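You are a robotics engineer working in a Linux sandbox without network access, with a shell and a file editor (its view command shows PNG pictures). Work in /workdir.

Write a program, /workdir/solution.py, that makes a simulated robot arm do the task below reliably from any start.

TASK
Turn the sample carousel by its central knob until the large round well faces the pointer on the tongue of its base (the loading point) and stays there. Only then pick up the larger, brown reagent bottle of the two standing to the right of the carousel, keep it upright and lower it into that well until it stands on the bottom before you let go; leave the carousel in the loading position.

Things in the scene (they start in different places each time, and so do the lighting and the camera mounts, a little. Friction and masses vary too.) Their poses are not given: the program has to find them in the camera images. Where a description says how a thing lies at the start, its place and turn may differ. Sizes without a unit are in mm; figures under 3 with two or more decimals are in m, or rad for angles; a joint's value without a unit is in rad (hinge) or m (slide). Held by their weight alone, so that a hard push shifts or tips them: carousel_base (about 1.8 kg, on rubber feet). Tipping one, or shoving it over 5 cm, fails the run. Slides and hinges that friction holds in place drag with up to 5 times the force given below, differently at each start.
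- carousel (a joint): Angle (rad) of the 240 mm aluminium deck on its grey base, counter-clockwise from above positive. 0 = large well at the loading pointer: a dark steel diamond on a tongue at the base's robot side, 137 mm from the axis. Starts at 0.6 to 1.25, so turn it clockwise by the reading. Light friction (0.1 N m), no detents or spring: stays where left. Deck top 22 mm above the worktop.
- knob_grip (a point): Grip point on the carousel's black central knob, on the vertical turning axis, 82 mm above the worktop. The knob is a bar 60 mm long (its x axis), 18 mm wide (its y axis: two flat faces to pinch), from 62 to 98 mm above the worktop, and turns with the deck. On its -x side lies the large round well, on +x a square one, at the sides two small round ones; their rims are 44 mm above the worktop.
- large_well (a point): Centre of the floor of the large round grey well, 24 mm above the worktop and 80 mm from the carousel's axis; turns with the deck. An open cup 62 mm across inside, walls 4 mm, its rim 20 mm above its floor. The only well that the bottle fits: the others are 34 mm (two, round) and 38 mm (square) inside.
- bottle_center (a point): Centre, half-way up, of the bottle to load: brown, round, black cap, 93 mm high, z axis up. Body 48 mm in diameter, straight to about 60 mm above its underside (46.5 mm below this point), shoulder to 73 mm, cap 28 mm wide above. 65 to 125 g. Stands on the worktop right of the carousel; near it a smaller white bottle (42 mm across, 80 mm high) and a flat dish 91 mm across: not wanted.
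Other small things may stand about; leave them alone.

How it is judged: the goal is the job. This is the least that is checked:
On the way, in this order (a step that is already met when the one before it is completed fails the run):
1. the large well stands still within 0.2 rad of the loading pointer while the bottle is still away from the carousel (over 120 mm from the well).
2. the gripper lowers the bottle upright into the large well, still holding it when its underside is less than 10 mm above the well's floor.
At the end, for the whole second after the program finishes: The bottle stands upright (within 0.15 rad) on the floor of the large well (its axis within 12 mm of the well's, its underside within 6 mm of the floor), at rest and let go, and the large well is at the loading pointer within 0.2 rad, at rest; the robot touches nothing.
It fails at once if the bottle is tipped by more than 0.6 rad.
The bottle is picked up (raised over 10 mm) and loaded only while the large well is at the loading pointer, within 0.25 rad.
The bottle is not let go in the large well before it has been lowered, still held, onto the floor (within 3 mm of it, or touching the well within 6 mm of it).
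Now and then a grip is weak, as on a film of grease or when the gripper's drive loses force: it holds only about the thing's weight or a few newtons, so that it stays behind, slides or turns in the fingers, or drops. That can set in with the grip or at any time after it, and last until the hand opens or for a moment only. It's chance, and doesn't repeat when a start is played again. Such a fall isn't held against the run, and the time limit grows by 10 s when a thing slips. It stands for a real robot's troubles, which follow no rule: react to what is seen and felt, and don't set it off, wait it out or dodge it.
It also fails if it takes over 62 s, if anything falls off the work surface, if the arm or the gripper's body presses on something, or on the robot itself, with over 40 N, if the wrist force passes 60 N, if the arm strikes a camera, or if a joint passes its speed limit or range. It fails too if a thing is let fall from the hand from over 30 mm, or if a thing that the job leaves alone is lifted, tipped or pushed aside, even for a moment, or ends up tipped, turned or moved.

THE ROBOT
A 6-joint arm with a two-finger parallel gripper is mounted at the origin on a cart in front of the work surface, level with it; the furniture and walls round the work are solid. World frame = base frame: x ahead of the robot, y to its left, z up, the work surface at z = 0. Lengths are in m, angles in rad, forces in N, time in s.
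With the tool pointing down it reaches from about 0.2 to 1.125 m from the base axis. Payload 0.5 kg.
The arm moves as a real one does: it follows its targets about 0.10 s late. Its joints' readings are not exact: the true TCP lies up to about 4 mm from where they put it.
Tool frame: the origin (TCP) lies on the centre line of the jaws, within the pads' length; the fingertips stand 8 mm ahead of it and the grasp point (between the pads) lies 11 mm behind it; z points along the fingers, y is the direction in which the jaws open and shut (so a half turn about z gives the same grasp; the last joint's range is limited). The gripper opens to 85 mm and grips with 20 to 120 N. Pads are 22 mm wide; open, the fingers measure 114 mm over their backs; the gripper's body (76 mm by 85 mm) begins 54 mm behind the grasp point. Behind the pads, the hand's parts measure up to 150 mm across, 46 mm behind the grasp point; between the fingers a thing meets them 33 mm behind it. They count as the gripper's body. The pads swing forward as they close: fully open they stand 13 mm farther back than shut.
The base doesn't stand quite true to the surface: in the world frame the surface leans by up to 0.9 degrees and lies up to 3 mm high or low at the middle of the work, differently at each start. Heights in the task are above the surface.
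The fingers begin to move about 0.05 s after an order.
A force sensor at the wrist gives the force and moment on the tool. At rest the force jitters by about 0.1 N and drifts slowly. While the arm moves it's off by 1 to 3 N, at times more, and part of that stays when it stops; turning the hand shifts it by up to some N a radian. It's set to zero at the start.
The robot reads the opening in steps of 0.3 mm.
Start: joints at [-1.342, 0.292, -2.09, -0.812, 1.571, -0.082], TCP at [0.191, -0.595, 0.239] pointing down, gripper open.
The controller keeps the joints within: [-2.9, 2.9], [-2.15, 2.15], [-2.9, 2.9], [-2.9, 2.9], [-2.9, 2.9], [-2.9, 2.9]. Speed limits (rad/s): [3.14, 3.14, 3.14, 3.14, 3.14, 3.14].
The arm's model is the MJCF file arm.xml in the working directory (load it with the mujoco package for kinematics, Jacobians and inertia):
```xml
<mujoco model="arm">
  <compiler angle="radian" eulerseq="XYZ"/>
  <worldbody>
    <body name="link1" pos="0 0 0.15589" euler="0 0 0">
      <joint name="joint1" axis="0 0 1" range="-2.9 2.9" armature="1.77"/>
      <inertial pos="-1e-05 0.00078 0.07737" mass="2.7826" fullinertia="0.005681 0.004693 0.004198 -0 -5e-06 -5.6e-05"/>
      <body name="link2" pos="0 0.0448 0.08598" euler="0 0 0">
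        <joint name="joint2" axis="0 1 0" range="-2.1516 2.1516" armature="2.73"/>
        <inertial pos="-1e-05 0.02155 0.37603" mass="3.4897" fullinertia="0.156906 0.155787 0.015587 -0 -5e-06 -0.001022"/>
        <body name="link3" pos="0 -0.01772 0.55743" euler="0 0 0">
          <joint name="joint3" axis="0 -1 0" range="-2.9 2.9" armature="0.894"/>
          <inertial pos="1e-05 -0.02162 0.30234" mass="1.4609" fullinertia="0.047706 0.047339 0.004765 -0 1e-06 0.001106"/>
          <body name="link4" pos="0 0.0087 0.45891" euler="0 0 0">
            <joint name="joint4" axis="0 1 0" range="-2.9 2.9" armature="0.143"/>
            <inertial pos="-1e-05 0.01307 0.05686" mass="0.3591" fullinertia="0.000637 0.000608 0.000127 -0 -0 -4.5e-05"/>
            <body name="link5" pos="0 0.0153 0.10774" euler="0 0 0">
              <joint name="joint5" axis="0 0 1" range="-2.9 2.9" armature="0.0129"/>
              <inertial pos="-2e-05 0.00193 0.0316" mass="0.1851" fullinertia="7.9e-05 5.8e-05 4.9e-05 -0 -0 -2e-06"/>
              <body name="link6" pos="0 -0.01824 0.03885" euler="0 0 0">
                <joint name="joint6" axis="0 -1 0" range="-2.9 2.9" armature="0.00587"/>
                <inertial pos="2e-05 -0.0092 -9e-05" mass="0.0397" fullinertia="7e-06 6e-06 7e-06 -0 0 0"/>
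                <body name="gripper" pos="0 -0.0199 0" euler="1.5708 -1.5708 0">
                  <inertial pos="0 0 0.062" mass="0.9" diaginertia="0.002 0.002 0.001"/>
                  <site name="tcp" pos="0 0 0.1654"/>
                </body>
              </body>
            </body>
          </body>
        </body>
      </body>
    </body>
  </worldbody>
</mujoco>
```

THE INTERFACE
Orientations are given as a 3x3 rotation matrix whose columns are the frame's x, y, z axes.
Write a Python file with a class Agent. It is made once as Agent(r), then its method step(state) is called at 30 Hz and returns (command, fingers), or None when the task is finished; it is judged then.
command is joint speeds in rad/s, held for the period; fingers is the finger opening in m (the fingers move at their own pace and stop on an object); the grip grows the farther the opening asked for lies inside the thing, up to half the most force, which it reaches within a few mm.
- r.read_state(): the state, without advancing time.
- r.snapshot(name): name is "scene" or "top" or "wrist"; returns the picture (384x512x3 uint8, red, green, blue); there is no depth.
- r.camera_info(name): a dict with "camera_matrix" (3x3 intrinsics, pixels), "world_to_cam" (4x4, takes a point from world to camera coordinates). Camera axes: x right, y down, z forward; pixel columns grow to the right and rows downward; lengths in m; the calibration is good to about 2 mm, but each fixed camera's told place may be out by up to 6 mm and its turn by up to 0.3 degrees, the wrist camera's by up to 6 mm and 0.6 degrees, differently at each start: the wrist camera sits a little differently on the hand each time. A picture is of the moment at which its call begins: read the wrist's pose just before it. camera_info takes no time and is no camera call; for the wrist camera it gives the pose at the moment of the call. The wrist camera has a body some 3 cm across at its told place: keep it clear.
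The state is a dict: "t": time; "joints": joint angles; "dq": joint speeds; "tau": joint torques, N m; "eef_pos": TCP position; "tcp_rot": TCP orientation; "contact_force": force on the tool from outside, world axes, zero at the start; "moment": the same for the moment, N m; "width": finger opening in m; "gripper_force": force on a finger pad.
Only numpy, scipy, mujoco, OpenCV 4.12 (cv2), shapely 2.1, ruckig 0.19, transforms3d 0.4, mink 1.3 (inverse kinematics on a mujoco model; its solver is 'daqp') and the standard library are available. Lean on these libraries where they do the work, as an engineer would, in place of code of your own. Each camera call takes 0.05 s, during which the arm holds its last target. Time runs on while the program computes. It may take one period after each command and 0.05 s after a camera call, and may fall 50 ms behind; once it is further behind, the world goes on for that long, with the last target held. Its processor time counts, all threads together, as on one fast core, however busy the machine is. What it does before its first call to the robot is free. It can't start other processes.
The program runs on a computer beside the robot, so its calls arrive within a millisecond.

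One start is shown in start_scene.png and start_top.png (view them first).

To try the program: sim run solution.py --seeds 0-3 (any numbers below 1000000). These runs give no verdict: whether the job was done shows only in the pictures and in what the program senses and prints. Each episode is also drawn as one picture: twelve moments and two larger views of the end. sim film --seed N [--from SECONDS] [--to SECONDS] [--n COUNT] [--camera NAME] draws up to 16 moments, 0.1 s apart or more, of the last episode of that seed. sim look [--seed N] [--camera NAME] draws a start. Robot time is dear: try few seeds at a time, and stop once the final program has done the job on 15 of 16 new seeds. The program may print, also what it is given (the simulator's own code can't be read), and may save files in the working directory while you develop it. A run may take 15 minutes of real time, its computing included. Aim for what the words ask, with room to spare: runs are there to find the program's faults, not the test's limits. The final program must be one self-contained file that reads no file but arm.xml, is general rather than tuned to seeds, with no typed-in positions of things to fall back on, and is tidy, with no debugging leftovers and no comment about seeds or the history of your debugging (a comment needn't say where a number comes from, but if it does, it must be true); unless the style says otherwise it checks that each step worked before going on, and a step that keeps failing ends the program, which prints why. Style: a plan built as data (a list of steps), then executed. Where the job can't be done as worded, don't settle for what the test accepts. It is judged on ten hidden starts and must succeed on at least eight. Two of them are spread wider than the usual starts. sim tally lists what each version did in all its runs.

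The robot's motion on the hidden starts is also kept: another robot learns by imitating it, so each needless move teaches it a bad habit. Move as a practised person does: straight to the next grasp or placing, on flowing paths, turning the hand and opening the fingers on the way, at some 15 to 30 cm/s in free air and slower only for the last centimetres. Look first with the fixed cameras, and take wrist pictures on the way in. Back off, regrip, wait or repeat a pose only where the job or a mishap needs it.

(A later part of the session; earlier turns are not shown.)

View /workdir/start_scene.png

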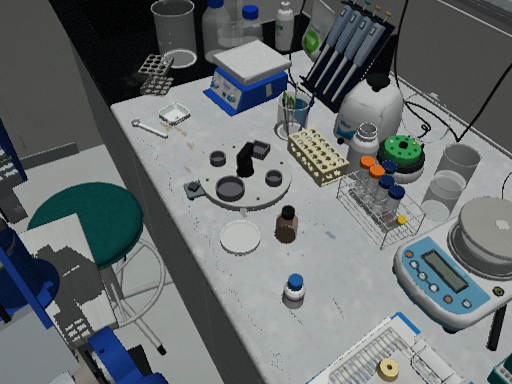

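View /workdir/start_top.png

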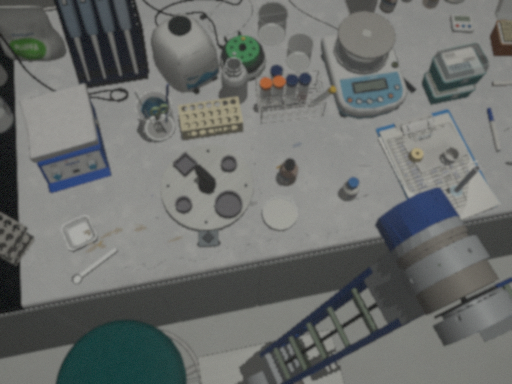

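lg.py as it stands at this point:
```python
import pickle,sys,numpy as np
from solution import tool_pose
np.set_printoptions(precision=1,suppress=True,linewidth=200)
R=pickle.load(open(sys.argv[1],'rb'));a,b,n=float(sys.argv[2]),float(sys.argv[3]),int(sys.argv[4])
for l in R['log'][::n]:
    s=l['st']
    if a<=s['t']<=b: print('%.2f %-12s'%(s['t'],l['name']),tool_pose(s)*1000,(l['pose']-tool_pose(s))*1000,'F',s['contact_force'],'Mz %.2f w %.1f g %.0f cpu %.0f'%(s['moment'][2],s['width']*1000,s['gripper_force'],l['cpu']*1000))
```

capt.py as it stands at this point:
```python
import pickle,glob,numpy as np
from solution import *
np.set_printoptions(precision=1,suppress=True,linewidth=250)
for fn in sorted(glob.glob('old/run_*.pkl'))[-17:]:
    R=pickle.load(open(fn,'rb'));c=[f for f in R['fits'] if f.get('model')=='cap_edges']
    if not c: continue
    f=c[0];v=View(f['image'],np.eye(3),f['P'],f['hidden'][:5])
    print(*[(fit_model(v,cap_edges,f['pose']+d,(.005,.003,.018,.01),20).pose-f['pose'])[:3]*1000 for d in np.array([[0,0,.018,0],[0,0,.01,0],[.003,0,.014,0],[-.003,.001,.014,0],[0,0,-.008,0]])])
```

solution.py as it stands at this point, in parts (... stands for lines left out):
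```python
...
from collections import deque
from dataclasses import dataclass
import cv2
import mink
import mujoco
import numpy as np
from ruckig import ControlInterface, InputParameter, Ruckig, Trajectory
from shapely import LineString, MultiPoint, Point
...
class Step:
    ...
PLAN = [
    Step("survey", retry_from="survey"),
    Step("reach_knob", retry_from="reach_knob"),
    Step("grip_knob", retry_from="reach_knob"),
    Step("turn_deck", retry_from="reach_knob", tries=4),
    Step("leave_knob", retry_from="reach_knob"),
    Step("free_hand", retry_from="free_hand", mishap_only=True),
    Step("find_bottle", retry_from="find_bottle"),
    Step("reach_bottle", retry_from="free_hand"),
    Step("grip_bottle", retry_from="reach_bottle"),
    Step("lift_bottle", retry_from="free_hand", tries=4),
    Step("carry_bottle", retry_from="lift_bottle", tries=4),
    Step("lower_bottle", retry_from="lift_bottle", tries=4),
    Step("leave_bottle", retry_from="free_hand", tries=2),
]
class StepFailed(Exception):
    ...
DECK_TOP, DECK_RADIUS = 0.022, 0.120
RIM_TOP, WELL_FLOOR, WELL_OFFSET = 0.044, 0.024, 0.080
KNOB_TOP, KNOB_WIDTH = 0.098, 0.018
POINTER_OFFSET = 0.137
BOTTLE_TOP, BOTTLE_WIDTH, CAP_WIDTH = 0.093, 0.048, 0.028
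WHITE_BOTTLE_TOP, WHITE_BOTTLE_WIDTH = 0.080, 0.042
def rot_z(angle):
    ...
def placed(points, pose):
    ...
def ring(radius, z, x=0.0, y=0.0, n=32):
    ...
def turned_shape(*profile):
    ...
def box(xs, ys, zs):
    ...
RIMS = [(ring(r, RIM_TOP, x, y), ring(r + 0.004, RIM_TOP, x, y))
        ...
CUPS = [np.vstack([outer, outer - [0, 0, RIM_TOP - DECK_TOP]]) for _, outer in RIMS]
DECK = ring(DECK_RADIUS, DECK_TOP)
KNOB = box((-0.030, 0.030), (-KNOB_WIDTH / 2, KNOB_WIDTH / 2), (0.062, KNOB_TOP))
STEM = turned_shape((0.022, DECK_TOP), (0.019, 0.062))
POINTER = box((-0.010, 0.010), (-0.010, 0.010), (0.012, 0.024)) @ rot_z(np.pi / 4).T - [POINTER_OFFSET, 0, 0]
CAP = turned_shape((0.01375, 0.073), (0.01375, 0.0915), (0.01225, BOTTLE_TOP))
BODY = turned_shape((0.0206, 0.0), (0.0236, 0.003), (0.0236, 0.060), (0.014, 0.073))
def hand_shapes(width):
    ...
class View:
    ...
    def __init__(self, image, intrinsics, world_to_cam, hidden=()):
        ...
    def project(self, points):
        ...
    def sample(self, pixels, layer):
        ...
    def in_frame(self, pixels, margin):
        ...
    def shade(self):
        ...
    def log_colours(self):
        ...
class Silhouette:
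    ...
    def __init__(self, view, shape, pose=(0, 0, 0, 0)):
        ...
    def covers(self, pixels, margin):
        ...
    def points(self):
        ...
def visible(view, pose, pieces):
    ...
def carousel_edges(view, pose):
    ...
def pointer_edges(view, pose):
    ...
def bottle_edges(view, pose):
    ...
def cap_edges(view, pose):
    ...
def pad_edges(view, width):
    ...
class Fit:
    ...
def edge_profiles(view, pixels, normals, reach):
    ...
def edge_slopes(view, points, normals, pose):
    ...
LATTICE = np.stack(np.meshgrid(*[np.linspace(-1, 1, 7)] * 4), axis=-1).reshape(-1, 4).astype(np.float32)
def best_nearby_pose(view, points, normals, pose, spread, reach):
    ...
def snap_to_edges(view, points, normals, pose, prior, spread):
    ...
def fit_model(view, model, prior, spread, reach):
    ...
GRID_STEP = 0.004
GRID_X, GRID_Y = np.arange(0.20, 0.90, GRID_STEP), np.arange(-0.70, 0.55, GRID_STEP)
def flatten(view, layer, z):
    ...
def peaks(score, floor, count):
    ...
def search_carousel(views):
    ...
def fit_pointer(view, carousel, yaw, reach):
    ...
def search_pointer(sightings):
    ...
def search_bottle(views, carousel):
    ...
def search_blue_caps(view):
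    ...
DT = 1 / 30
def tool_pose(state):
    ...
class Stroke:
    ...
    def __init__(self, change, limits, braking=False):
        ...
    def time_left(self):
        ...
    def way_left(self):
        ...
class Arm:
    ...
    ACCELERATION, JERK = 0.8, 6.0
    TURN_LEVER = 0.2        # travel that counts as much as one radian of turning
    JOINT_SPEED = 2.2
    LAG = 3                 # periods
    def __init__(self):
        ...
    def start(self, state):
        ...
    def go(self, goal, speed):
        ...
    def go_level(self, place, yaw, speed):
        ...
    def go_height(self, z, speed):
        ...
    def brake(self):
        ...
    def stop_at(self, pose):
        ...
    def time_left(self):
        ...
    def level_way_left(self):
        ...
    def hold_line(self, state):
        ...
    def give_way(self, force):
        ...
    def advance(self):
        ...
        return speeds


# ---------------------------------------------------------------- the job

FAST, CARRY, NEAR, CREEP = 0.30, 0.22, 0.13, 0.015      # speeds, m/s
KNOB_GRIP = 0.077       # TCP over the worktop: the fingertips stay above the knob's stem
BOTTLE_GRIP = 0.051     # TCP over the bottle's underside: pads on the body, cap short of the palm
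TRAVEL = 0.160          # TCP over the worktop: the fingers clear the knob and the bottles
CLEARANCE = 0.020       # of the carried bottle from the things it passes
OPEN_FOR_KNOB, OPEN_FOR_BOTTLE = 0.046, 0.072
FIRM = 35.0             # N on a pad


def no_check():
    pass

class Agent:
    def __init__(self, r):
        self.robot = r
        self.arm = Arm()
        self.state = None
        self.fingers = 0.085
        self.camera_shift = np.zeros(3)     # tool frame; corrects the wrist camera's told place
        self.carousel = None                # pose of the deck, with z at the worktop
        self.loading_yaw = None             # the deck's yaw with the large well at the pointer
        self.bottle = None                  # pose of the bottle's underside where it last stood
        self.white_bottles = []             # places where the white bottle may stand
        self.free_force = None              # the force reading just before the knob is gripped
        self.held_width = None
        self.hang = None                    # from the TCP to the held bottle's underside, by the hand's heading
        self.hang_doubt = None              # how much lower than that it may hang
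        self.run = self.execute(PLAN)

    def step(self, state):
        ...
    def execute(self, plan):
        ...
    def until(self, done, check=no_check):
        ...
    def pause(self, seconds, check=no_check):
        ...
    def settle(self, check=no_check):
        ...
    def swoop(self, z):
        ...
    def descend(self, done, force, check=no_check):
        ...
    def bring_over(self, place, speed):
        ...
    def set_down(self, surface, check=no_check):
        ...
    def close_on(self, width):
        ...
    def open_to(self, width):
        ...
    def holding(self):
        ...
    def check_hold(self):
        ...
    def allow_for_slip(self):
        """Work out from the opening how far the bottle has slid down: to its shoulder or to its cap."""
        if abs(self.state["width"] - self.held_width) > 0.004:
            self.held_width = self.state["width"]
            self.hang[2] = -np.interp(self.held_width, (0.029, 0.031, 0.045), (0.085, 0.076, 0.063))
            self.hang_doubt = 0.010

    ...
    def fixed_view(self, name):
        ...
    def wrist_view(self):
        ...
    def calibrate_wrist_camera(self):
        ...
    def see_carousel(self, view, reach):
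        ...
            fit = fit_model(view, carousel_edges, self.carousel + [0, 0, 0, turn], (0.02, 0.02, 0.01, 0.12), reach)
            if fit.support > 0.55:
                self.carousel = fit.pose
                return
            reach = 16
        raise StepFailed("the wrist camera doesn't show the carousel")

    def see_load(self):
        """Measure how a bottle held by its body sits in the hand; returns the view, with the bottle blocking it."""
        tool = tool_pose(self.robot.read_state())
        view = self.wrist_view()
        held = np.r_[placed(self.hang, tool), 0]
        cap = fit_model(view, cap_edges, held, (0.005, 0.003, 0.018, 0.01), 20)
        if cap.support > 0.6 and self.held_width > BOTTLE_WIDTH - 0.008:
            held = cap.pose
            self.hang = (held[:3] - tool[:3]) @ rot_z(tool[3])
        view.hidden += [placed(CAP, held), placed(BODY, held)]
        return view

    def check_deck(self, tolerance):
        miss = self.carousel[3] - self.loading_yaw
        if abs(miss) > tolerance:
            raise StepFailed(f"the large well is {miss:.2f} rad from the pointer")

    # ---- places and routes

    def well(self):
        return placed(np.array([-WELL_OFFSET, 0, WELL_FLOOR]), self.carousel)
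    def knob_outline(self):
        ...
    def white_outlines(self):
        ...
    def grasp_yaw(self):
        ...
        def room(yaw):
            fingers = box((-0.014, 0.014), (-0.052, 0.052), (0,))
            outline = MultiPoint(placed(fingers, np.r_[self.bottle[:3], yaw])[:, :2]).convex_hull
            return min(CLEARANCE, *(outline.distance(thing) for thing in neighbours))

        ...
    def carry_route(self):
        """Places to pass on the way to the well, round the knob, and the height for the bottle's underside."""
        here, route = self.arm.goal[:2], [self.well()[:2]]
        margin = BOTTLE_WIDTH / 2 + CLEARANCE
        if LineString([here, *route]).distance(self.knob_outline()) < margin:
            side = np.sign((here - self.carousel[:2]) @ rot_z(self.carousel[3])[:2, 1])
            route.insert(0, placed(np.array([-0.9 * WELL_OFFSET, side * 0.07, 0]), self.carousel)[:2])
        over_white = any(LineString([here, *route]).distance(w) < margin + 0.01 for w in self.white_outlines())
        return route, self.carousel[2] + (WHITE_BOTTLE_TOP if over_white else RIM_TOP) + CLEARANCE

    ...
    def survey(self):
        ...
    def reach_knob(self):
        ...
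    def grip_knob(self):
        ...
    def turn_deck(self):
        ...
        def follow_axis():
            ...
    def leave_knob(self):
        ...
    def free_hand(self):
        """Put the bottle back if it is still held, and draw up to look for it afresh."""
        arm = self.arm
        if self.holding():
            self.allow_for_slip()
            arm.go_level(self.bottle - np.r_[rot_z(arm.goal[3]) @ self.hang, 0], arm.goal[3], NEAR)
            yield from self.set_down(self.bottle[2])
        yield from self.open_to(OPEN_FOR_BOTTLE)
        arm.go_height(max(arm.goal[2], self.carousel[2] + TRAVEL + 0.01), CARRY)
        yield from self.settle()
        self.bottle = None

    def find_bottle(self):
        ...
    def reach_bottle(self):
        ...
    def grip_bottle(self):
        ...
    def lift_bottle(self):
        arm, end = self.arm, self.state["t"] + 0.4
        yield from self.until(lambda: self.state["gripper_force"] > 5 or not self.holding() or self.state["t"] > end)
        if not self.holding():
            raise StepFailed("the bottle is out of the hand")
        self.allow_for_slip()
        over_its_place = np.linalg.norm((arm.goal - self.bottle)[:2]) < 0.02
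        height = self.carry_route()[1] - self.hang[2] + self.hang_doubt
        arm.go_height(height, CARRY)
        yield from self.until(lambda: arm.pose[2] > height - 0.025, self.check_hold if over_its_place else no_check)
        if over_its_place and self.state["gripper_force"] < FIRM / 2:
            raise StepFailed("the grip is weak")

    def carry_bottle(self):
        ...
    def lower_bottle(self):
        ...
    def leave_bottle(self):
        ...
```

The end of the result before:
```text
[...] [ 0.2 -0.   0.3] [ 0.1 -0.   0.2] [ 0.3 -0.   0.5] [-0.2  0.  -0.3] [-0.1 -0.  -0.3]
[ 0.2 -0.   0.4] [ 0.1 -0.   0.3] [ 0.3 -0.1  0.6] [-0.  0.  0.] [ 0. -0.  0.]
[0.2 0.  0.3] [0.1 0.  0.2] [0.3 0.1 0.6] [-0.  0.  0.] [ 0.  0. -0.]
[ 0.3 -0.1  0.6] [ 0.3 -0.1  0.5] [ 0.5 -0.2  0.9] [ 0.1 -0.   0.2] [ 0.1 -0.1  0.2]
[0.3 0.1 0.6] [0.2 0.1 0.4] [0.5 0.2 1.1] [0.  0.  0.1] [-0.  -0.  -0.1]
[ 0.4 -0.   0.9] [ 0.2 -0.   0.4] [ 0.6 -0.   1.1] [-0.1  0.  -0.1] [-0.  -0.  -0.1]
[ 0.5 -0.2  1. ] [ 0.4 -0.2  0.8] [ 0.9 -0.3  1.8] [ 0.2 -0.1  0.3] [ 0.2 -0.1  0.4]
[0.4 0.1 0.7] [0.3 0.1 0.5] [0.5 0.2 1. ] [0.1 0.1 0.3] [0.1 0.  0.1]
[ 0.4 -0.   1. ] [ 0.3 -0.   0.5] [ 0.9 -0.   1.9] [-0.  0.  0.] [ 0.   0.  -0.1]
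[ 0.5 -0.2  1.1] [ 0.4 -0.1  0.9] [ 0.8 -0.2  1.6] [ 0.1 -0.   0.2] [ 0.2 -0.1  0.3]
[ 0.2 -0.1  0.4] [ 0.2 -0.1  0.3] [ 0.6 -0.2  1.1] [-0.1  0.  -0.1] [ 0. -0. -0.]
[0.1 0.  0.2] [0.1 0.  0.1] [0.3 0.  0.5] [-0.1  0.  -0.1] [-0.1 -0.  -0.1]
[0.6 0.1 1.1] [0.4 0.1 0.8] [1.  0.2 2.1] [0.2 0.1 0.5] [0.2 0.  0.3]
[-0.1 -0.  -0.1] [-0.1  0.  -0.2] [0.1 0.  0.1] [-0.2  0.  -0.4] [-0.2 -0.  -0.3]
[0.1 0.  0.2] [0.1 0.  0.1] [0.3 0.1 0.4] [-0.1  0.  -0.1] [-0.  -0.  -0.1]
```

```bash
cd /workdir; python lg.py data/run_* 10.1 11.1 2 | cut -c1-125; python - <<'E'
s=open('solution.py').read()
def rep(a,b):
    global s
    assert s.count(a)==1,a
    s=s.replace(a,b)
def between(a,b,new):
    global s
    i=s.index(a);j=s.index(b,i);s=s[:i]+new+s[j:]
between("BOTTLE_GRIP = 0.051","OPEN_FOR_KNOB,","""BOTTLE_GRIP = 0.042     # TCP over the bottle's underside: pads on the body, the cap short of the palm
LOWEST_HOLD = 0.064     # the same once it has slid as far as it can with the pads still on its body
TRAVEL = 0.160          # TCP over the worktop: the fingers clear the knob and the bottles
SIDE_ROOM, ROOM_BELOW = 0.020, 0.013
""")
rep("return min(CLEARANCE,","return min(SIDE_ROOM,")
rep("BOTTLE_WIDTH / 2 + CLEARANCE","BOTTLE_WIDTH / 2 + SIDE_ROOM")
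rep("else RIM_TOP) + CLEARANCE","else RIM_TOP) + ROOM_BELOW")
rep("(-0.052, 0.052)","(-0.056, 0.056)")
rep("height = self.carry_route()[1] - self.hang[2] + self.hang_doubt","height = self.carry_route()[1] + max(LOWEST_HOLD, self.hang_doubt - self.hang[2])")
rep("(0.085, 0.076, 0.063)","(0.085, 0.076, LOWEST_HOLD)")
between("    def see_load","    def check_deck",'''    def see_load(self):
        """Measure how a bottle held by its body sits in the hand; returns the view, with the bottle blocking it."""
        tool = tool_pose(self.robot.read_state())
        view = self.wrist_view()
        if self.held_width > BOTTLE_WIDTH - 0.007:
            midway = np.r_[self.hang[:2], -(BOTTLE_GRIP + LOWEST_HOLD) / 2]
            cap = fit_model(view, cap_edges, np.r_[placed(midway, tool), 0], (0.005, 0.003, 0.018, 0.01), 22)
            if cap.support > 0.6:
                self.hang, self.hang_doubt = (cap.pose[:3] - tool[:3]) @ rot_z(tool[3]), 0.003
            else:
                self.hang, self.hang_doubt = midway, (LOWEST_HOLD - BOTTLE_GRIP) / 2
        held = np.r_[placed(self.hang, tool), 0]
        view.hidden += [placed(CAP, held), placed(BODY, held)]
        return view

''')
rep('''            self.allow_for_slip()
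            arm.go_level(self.bottle''','''            self.allow_for_slip()
            self.see_load()
            arm.go_level(self.bottle''')
rep("        self.hang_doubt = None              # how much lower than that it may hang","        self.hang_doubt = None              # how far out that may be, up or down")
open('solution.py','w').write(s)
E
sed -i 's/(.005,.003,.018,.01),20/(.005,.003,.018,.01),22/; s/\[\[0,0,.018,0\].*\]\])/[[0,0,-.016,0],[.003,0,-.012,0],[-.003,0,-.012,0],[0,0,.014,0]])/; s/old\/run_\*.pkl.))\[-17:\]/old\/run_*.pkl'"'"'))[-17:]+glob.glob("data\/run*")/' capt.py; OPENBLAS_NUM_THREADS=1 python capt.py | tail -8; sed -n '/^# ---* the job/,$p' solution.py
```

```text
10.15 lower_bottle [456.  -44.3  98.9 256.9] [-7.6 15.4  0.4 -0.7] F [-1.5  3.5 -0.5] Mz 0.02 w 44.0 g 62 cpu 1
10.22 lower_bottle [451.4 -34.9  99.  257.6] [-4.7  9.4 -0.7 -1.4] F [-2.5  3.5 -1.1] Mz 0.01 w 44.0 g 62 cpu 0
10.28 lower_bottle [448.6 -28.5  99.1 258.1] [-2.4  4.1 -4.3 -1.9] F [-2.1  3.1 -0.9] Mz 0.01 w 44.0 g 62 cpu 56
10.40 lower_bottle [447.9 -24.7  99.7 258. ] [ -1.8   0.5 -10.7  -1.7] F [-2.1  2.9 -1.2] Mz 0.01 w 44.0 g 62 cpu 0
10.47 lower_bottle [449.1 -24.7  98.4 257.3] [ -3.    0.5 -14.4  -1. ] F [-1.6  2.7 -0.4] Mz 0.01 w 44.0 g 62 cpu 0
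10.53 lower_bottle [448.8 -24.6  93.4 257.1] [ -2.8   0.4 -12.6  -0.9] F [-1.6  2.9 -1.1] Mz 0.00 w 44.0 g 62 cpu 0
10.60 lower_bottle [447.2 -24.3  87.5 256.9] [-1.2  0.1 -8.1 -0.7] F [-2.   2.8 -1.6] Mz 0.01 w 44.0 g 62 cpu 0
10.67 lower_bottle [445.9 -24.1  83.1 256.8] [ 0.1 -0.1 -3.7 -0.6] F [-2.2  2.8 -1.9] Mz 0.02 w 44.0 g 62 cpu 0
10.73 lower_bottle [445.5 -24.   80.8 256.8] [ 0.5 -0.2 -1.9 -0.6] F [-1.4  2.9 -1.7] Mz 0.00 w 44.0 g 62 cpu 0
10.80 lower_bottle [445.3 -24.   79.8 256.7] [ 0.7 -0.2 -1.9 -0.5] F [-2.   2.8 -1.4] Mz 0.01 w 44.0 g 62 cpu 0
10.87 lower_bottle [445.3 -23.9  79.1 256.8] [ 0.7 -0.2 -2.2 -0.6] F [-1.7  2.7 -1. ] Mz 0.02 w 44.0 g 62 cpu 0
10.93 lower_bottle [445.4 -24.   78.1 256.7] [ 0.7 -0.2 -2.2 -0.5] F [-1.9  2.5 -1.4] Mz 0.01 w 44.0 g 62 cpu 1
11.00 leave_bottle [445.7 -23.9  77.2 256.8] [ 0.3 -0.3  0.  -0.5] F [-2.1  2.8  3.2] Mz 0.01 w 44.0 g 62 cpu 0
11.07 leave_bottle [446.2 -24.   77.  256.8] [-0.2 -0.2  0.2 -0.5] F [-1.1  2.4 -1.2] Mz 0.01 w 45.6 g 20 cpu 0
[-0.1  0.  -0.3] [ 0.2 -0.   0.4] [-0.3  0.  -0.7] [ 0.4 -0.   0.8]
[-0.1  0.  -0.2] [ 0.4 -0.1  0.8] [-0.3  0.1 -0.6] [ 0.5 -0.1  0.9]
[-0.1  0.  -0.2] [ 0.2 -0.   0.2] [-0.2  0.  -0.4] [ 0.2 -0.   0.3]
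[-0.1 -0.  -0.2] [0.1 0.  0.1] [-0.3 -0.  -0.4] [0.1 0.  0.2]
[0.1 0.  0.2] [0.4 0.1 0.7] [-0.1 -0.  -0.1] [0.5 0.1 1. ]
[-0.3 -0.  -0.4] [-0.1  0.  -0.2] [-0.4 -0.  -0.6] [-0.1 -0.  -0.1]
[-0.1 -0.  -0.2] [0.1 0.  0.1] [-0.3 -0.1 -0.4] [0.1 0.  0.1]
[-0.2 -0.1 -0.4] [-0.  -0.  -0.1] [-0.4 -0.1 -0.6] [-0.  -0.  -0.1]
# ---------------------------------------------------------------- the job

FAST, CARRY, NEAR, CREEP = 0.30, 0.22, 0.13, 0.015      # speeds, m/s
KNOB_GRIP = 0.077       # TCP over the worktop: the fingertips stay above the knob's stem
BOTTLE_GRIP = 0.042     # TCP over the bottle's underside: pads on the body, the cap short of the palm
LOWEST_HOLD = 0.064     # the same once it has slid as far as it can with the pads still on its body
TRAVEL = 0.160          # TCP over the worktop: the fingers clear the knob and the bottles
SIDE_ROOM, ROOM_BELOW = 0.020, 0.013
OPEN_FOR_KNOB, OPEN_FOR_BOTTLE = 0.046, 0.072
FIRM = 35.0             # N on a pad


def no_check():
    pass


class Agent:
    def __init__(self, r):
        self.robot = r
        self.arm = Arm()
        self.state = None
        self.fingers = 0.085
        self.camera_shift = np.zeros(3)     # tool frame; corrects the wrist camera's told place
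        self.carousel = None                # pose of the deck, with z at the worktop
        self.loading_yaw = None             # the deck's yaw with the large well at the pointer
        self.bottle = None                  # pose of the bottle's underside where it last stood
        self.white_bottles = []             # places where the white bottle may stand
        self.free_force = None              # the force reading just before the knob is gripped
        self.held_width = None
        self.hang = None                    # from the TCP to the held bottle's underside, by the hand's heading
        self.hang_doubt = None              # how far out that may be, up or down
        self.run = self.execute(PLAN)

    def step(self, state):
        if self.state is None:
            self.arm.start(state)
        self.state = state
        try:
            next(self.run)
        except StopIteration:
            return None
        return self.arm.advance(), self.fingers

    def execute(self, plan):
        """Run the steps in order; each yields once per control period."""
        names = [step.name for step in plan]
        failures = dict.fromkeys(names, 0)
        index = 0
        while index < len(plan):
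            step = plan[index]
            try:
                yield from getattr(self, step.name)() or ()
                index += 1
                while index < len(plan) and plan[index].mishap_only:
                    index += 1
            except StepFailed as reason:
                failures[step.name] += 1
                print(f"{self.state['t']:.1f} s: {step.name} failed: {reason}")
                self.arm.brake()
                yield from self.settle()
                if failures[step.name] >= step.tries:
                    print(f"Giving up: {step.name} failed {step.tries} times.")
                    return
                index = names.index(step.retry_from)
        print(f"{self.state['t']:.1f} s: the bottle stands in the large well, at the loading point.")

    # ---- moving and feeling

    def until(self, done, check=no_check):
        while not done():
            yield
            check()

    def pause(self, seconds, check=no_check):
        end = self.state["t"] + seconds
        yield from self.until(lambda: self.state["t"] >= end, check)

    def settle(self, check=no_check):
        yield from self.until(lambda: not self.arm.strokes, check)
        yield from self.pause(0.09, check)

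    def swoop(self, z):
        """Bend the level move down towards height z, and wait until it runs straight down.

        Sideways motion blurs the wrist camera's pictures, so that is the moment to take one."""
        yield from self.until(lambda: self.arm.level_way_left() < 0.03)
        self.arm.go_height(z, NEAR)
        yield from self.until(lambda: self.arm.level_way_left() < 0.0005)

    def descend(self, done, force, check=no_check):
        """Follow a downward move until `done`. Stops and returns True if pushed back by `force` before that."""
        readings = [self.state["contact_force"][2]]
        while not done():
            self.arm.hold_line(self.state)
            yield
            check()
            readings.append(self.state["contact_force"][2])
            if readings[-1] - np.median(readings) > force:
                self.arm.stop_at([*self.arm.pose[:2], self.state["eef_pos"][2], self.arm.pose[3]])
                return True
        return False

    def bring_over(self, place, speed):
        """Move level so that the held bottle comes over the place, with the hand at the loading heading."""
        self.arm.go_level(place[:2] - (rot_z(self.loading_yaw) @ self.hang)[:2], self.loading_yaw, speed)

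    def set_down(self, surface, check=no_check):
        """Lower the held bottle until it bears on something; returns its height then over `surface`."""
        arm = self.arm
        touch = surface - self.hang[2]
        arm.go_height(min(arm.pose[2], touch + self.hang_doubt), NEAR)
        if not (yield from self.descend(lambda: arm.time_left() < 0.15, 4.0, check)):
            arm.go_height(touch - self.hang_doubt - 0.004, CREEP)
            if not (yield from self.descend(lambda: not arm.strokes, 3.0, check)):
                self.see_load()     # a weak grip gives no force: it slides down a bottle that already stands
                if self.state["eef_pos"][2] + self.hang[2] < surface - 0.004:
                    raise StepFailed("nothing bears the bottle")
        return self.state["eef_pos"][2] + self.hang[2] - surface

    def close_on(self, width):
        """Shut the fingers and check that they firmly hold something of about that width."""
        self.fingers = 0.0
        end = self.state["t"] + 0.7
        yield from self.until(lambda: self.state["gripper_force"] > FIRM or self.state["t"] > end)
        if abs(self.state["width"] - width) > 0.006:
            raise StepFailed(f"the fingers stopped at {1000 * self.state['width']:.0f} mm")
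        if self.state["gripper_force"] <= FIRM:
            raise StepFailed("the grip is weak")
        yield
        self.held_width = self.state["width"]

    def open_to(self, width):
        """Set the opening; if something is held, wait until the fingers are clear of it."""
        shut, self.fingers = self.fingers == 0.0, width
        if shut:
            clear, end = min(self.state["width"] + 0.008, width - 0.001), self.state["t"] + 1.0
            yield from self.until(lambda: self.state["width"] > clear or self.state["t"] > end)

    def holding(self):
        return self.fingers == 0.0 and self.state["width"] > CAP_WIDTH / 2

    def check_hold(self):
        if abs(self.state["width"] - self.held_width) > 0.004:
            raise StepFailed(f"it slips: the opening has gone to {1000 * self.state['width']:.0f} mm")

    def allow_for_slip(self):
        """Work out from the opening how far the bottle has slid down: to its shoulder or to its cap."""
        if abs(self.state["width"] - self.held_width) > 0.004:
            self.held_width = self.state["width"]
            self.hang[2] = -np.interp(self.held_width, (0.029, 0.031, 0.045), (0.085, 0.076, LOWEST_HOLD))
            self.hang_doubt = 0.010

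    # ---- looking

    def fixed_view(self, name):
        info = self.robot.camera_info(name)
        return View(self.robot.snapshot(name), info["camera_matrix"], info["world_to_cam"])

    def wrist_view(self):
        state, info = self.robot.read_state(), self.robot.camera_info("wrist")
        image = self.robot.snapshot("wrist")
        shift = np.eye(4)
        shift[:3, 3] = state["tcp_rot"] @ self.camera_shift
        hand = [shape @ state["tcp_rot"].T + state["eef_pos"] for shape in hand_shapes(state["width"])]
        return View(image, info["camera_matrix"], info["world_to_cam"] @ shift, hand)

    def calibrate_wrist_camera(self):
        """Find where the camera really sits on the hand from where it sees the open finger pads."""
        state, info = self.robot.read_state(), self.robot.camera_info("wrist")
        tool = np.eye(4)
        tool[:3, :3], tool[:3, 3] = state["tcp_rot"], state["eef_pos"]
        view = View(self.robot.snapshot("wrist"), info["camera_matrix"], info["world_to_cam"] @ tool)
        fit = fit_model(view, lambda v, _: pad_edges(v, state["width"]), np.zeros(4), (0.01, 0.01, 0.01, 0.005), 16)
        if fit.support < 0.6:
            raise StepFailed("the wrist camera doesn't show the finger pads")
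        self.camera_shift = fit.pose[:3]

    def see_carousel(self, view, reach):
        """Refit the carousel, trying other turns of the deck if it isn't as expected."""
        for turn in (0, 0.2, -0.2, 0.4, -0.4, 0.6):
            fit = fit_model(view, carousel_edges, self.carousel + [0, 0, 0, turn], (0.02, 0.02, 0.01, 0.12), reach)
            if fit.support > 0.55:
                self.carousel = fit.pose
                return
            reach = 16
        raise StepFailed("the wrist camera doesn't show the carousel")

    def see_load(self):
        """Measure how a bottle held by its body sits in the hand; returns the view, with the bottle blocking it."""
        tool = tool_pose(self.robot.read_state())
        view = self.wrist_view()
        if self.held_width > BOTTLE_WIDTH - 0.007:
            midway = np.r_[self.hang[:2], -(BOTTLE_GRIP + LOWEST_HOLD) / 2]
            cap = fit_model(view, cap_edges, np.r_[placed(midway, tool), 0], (0.005, 0.003, 0.018, 0.01), 22)
            if cap.support > 0.6:
                self.hang, self.hang_doubt = (cap.pose[:3] - tool[:3]) @ rot_z(tool[3]), 0.003
            else:
                self.hang, self.hang_doubt = midway, (LOWEST_HOLD - BOTTLE_GRIP) / 2
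        held = np.r_[placed(self.hang, tool), 0]
        view.hidden += [placed(CAP, held), placed(BODY, held)]
        return view

    def check_deck(self, tolerance):
        miss = self.carousel[3] - self.loading_yaw
        if abs(miss) > tolerance:
            raise StepFailed(f"the large well is {miss:.2f} rad from the pointer")

    # ---- places and routes

    def well(self):
        return placed(np.array([-WELL_OFFSET, 0, WELL_FLOOR]), self.carousel)

    def knob_outline(self):
        return MultiPoint(placed(KNOB, self.carousel)[:, :2]).convex_hull

    def white_outlines(self):
        return [Point(place).buffer(WHITE_BOTTLE_WIDTH / 2) for place in self.white_bottles]

    def grasp_yaw(self):
        """The heading nearest to the loading one at which the open fingers have room round the bottle."""
        neighbours = [self.knob_outline(), *self.white_outlines()]

        def room(yaw):
            fingers = box((-0.014, 0.014), (-0.056, 0.056), (0,))
            outline = MultiPoint(placed(fingers, np.r_[self.bottle[:3], yaw])[:, :2]).convex_hull
            return min(SIDE_ROOM, *(outline.distance(thing) for thing in neighbours))

        return max((self.loading_yaw + turn for turn in sorted(np.arange(-6, 7) * 0.2, key=abs)), key=room)

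    def carry_route(self):
        """Places to pass on the way to the well, round the knob, and the height for the bottle's underside."""
        here, route = self.arm.goal[:2], [self.well()[:2]]
        margin = BOTTLE_WIDTH / 2 + SIDE_ROOM
        if LineString([here, *route]).distance(self.knob_outline()) < margin:
            side = np.sign((here - self.carousel[:2]) @ rot_z(self.carousel[3])[:2, 1])
            route.insert(0, placed(np.array([-0.9 * WELL_OFFSET, side * 0.07, 0]), self.carousel)[:2])
        over_white = any(LineString([here, *route]).distance(w) < margin + 0.01 for w in self.white_outlines())
        return route, self.carousel[2] + (WHITE_BOTTLE_TOP if over_white else RIM_TOP) + ROOM_BELOW

    # ---- the steps

    def survey(self):
        self.calibrate_wrist_camera()
        views = [self.fixed_view("scene"), self.fixed_view("top")]
        rough = search_carousel(views)
        if rough is None:
            raise StepFailed("the fixed cameras don't show the carousel")
        fits = [fit_model(view, carousel_edges, rough, (0.02, 0.02, 0.002, 0.1), 6) for view in views]
        sightings = [(view, fit.pose) for view, fit in zip(views, fits) if fit.support > 0.55]
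        self.loading_yaw = search_pointer(sightings) if sightings else None
        if self.loading_yaw is None:
            raise StepFailed("the fixed cameras don't show the carousel and its pointer clearly")
        self.carousel = np.mean([pose for _, pose in sightings], axis=0)
        self.bottle = search_bottle(views, self.carousel)
        self.white_bottles = search_blue_caps(views[0])

    def reach_knob(self):
        arm = self.arm
        yield from self.open_to(OPEN_FOR_KNOB if self.held_width is None else OPEN_FOR_BOTTLE)
        if np.linalg.norm((arm.goal - self.carousel)[:2]) > 0.02:
            arm.go(self.carousel + [0, 0, TRAVEL + 0.02, 0], FAST)
            yield from self.swoop(self.carousel[2] + KNOB_GRIP)
        view = self.wrist_view()
        self.see_carousel(view, 16)
        pointer = fit_pointer(view, self.carousel, self.loading_yaw, 6)
        if pointer.support > 0.8 and abs(pointer.pose[3] - self.loading_yaw) < 0.06:
            self.loading_yaw = pointer.pose[3]
        arm.go(self.carousel + [0, 0, KNOB_GRIP, 0], NEAR)
        if (yield from self.descend(lambda: arm.time_left() < 0.1, 10.0)):
            arm.go_height(self.carousel[2] + TRAVEL, NEAR)
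            yield from self.settle()
            raise StepFailed("the fingers met something")

    def grip_knob(self):
        self.free_force = self.state["contact_force"]
        yield from self.close_on(KNOB_WIDTH)

    def turn_deck(self):
        arm = self.arm

        def follow_axis():
            arm.give_way(self.state["contact_force"] - self.free_force)
            self.check_hold()

        arm.go_level(arm.goal, self.loading_yaw, CARRY)
        try:
            yield from self.settle(follow_axis)
        finally:
            self.carousel[3] = tool_pose(self.state)[3]

    def leave_knob(self):
        arm = self.arm
        yield from self.open_to(OPEN_FOR_BOTTLE)
        arm.go_height(self.carousel[2] + TRAVEL, FAST)
        yield from self.until(lambda: arm.pose[2] > self.carousel[2] + KNOB_TOP + 0.018)
        self.see_carousel(self.wrist_view(), 8)
        self.check_deck(0.07)

    def free_hand(self):
        """Put the bottle back if it is still held, and draw up to look for it afresh."""
        arm = self.arm
        if self.holding():
            self.allow_for_slip()
            self.see_load()
            arm.go_level(self.bottle - np.r_[rot_z(arm.goal[3]) @ self.hang, 0], arm.goal[3], NEAR)
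            yield from self.set_down(self.bottle[2])
        yield from self.open_to(OPEN_FOR_BOTTLE)
        arm.go_height(max(arm.goal[2], self.carousel[2] + TRAVEL + 0.01), CARRY)
        yield from self.settle()
        self.bottle = None

    def find_bottle(self):
        if self.bottle is None:
            views = [self.wrist_view(), self.fixed_view("scene"), self.fixed_view("top")]
            self.bottle = search_bottle(views, self.carousel)
        if self.bottle is None:
            raise StepFailed("no camera shows the brown bottle standing upright")

    def reach_bottle(self):
        arm, yaw = self.arm, self.grasp_yaw()
        yield from self.open_to(OPEN_FOR_BOTTLE)
        arm.go_level(self.bottle, yaw, FAST)
        yield from self.swoop(self.bottle[2] + BOTTLE_GRIP)
        yield from self.until(lambda: arm.pose[2] < self.bottle[2] + BOTTLE_TOP + 0.04)
        fit = fit_model(self.wrist_view(), bottle_edges, self.bottle, (0.02, 0.02, 0.01, 0.01), 22)
        if fit.support < 0.55:
            raise StepFailed("the wrist camera doesn't show the bottle")
        self.bottle = fit.pose
        arm.go([*self.bottle[:2], self.bottle[2] + BOTTLE_GRIP, yaw], NEAR)
        if (yield from self.descend(lambda: arm.time_left() < 0.07, 6.0)):
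            if arm.pose[2] > self.bottle[2] + BOTTLE_GRIP + 0.008:
                raise StepFailed("the fingers met something")
            arm.go_height(arm.pose[2] + 0.002, NEAR)        # the palm has met the cap
            self.bottle[2] = arm.goal[2] - BOTTLE_GRIP

    def grip_bottle(self):
        yield from self.close_on(BOTTLE_WIDTH - 0.002)
        tool = tool_pose(self.state)
        self.hang = (self.bottle[:3] - tool[:3]) @ rot_z(tool[3]) * [1, 0, 1]       # the jaws centre it in y
        self.hang_doubt = 0.003

    def lift_bottle(self):
        arm, end = self.arm, self.state["t"] + 0.4
        yield from self.until(lambda: self.state["gripper_force"] > 5 or not self.holding() or self.state["t"] > end)
        if not self.holding():
            raise StepFailed("the bottle is out of the hand")
        self.allow_for_slip()
        over_its_place = np.linalg.norm((arm.goal - self.bottle)[:2]) < 0.02
        height = self.carry_route()[1] + max(LOWEST_HOLD, self.hang_doubt - self.hang[2])
        arm.go_height(height, CARRY)
        yield from self.until(lambda: arm.pose[2] > height - 0.025, self.check_hold if over_its_place else no_check)
        if over_its_place and self.state["gripper_force"] < FIRM / 2:
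            raise StepFailed("the grip is weak")

    def carry_bottle(self):
        arm = self.arm
        *by_way_of, well = self.carry_route()[0]
        for place in by_way_of:
            self.bring_over(place, CARRY)
            yield from self.until(lambda: arm.time_left() < 0.4, self.check_hold)
        self.bring_over(well, CARRY)
        yield from self.until(lambda: arm.level_way_left() < 0.012, self.check_hold)

    def lower_bottle(self):
        arm = self.arm
        arm.go_height(self.well()[2] - self.hang[2] + self.hang_doubt, NEAR)
        yield from self.until(lambda: arm.level_way_left() < 0.0005, self.check_hold)
        self.see_carousel(self.see_load(), 6)
        self.check_deck(0.15)
        self.bring_over(self.well(), NEAR)
        height = yield from self.set_down(self.well()[2], self.check_hold)
        if height > (RIM_TOP - WELL_FLOOR) * 0.65:
            raise StepFailed("the bottle has met the well's rim")

    def leave_bottle(self):
        arm = self.arm
        yield from self.open_to(OPEN_FOR_BOTTLE)
        arm.go_height(self.well()[2] + BOTTLE_TOP + 0.03, FAST)
        yield from self.settle()
        view = self.wrist_view()
        cap = fit_model(view, cap_edges, np.r_[self.well(), 0], (0.008, 0.008, 0.008, 0.01), 14)
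        view.hidden += [placed(CAP, cap.pose), placed(BODY, cap.pose)]
        self.see_carousel(view, 6)
        miss = cap.pose[:3] - self.well()
        if cap.support < 0.5 or np.linalg.norm(miss[:2]) > 0.011 or abs(miss[2]) > 0.008:
            raise StepFailed("the bottle isn't seen standing in the well")
        self.check_deck(0.15)
```

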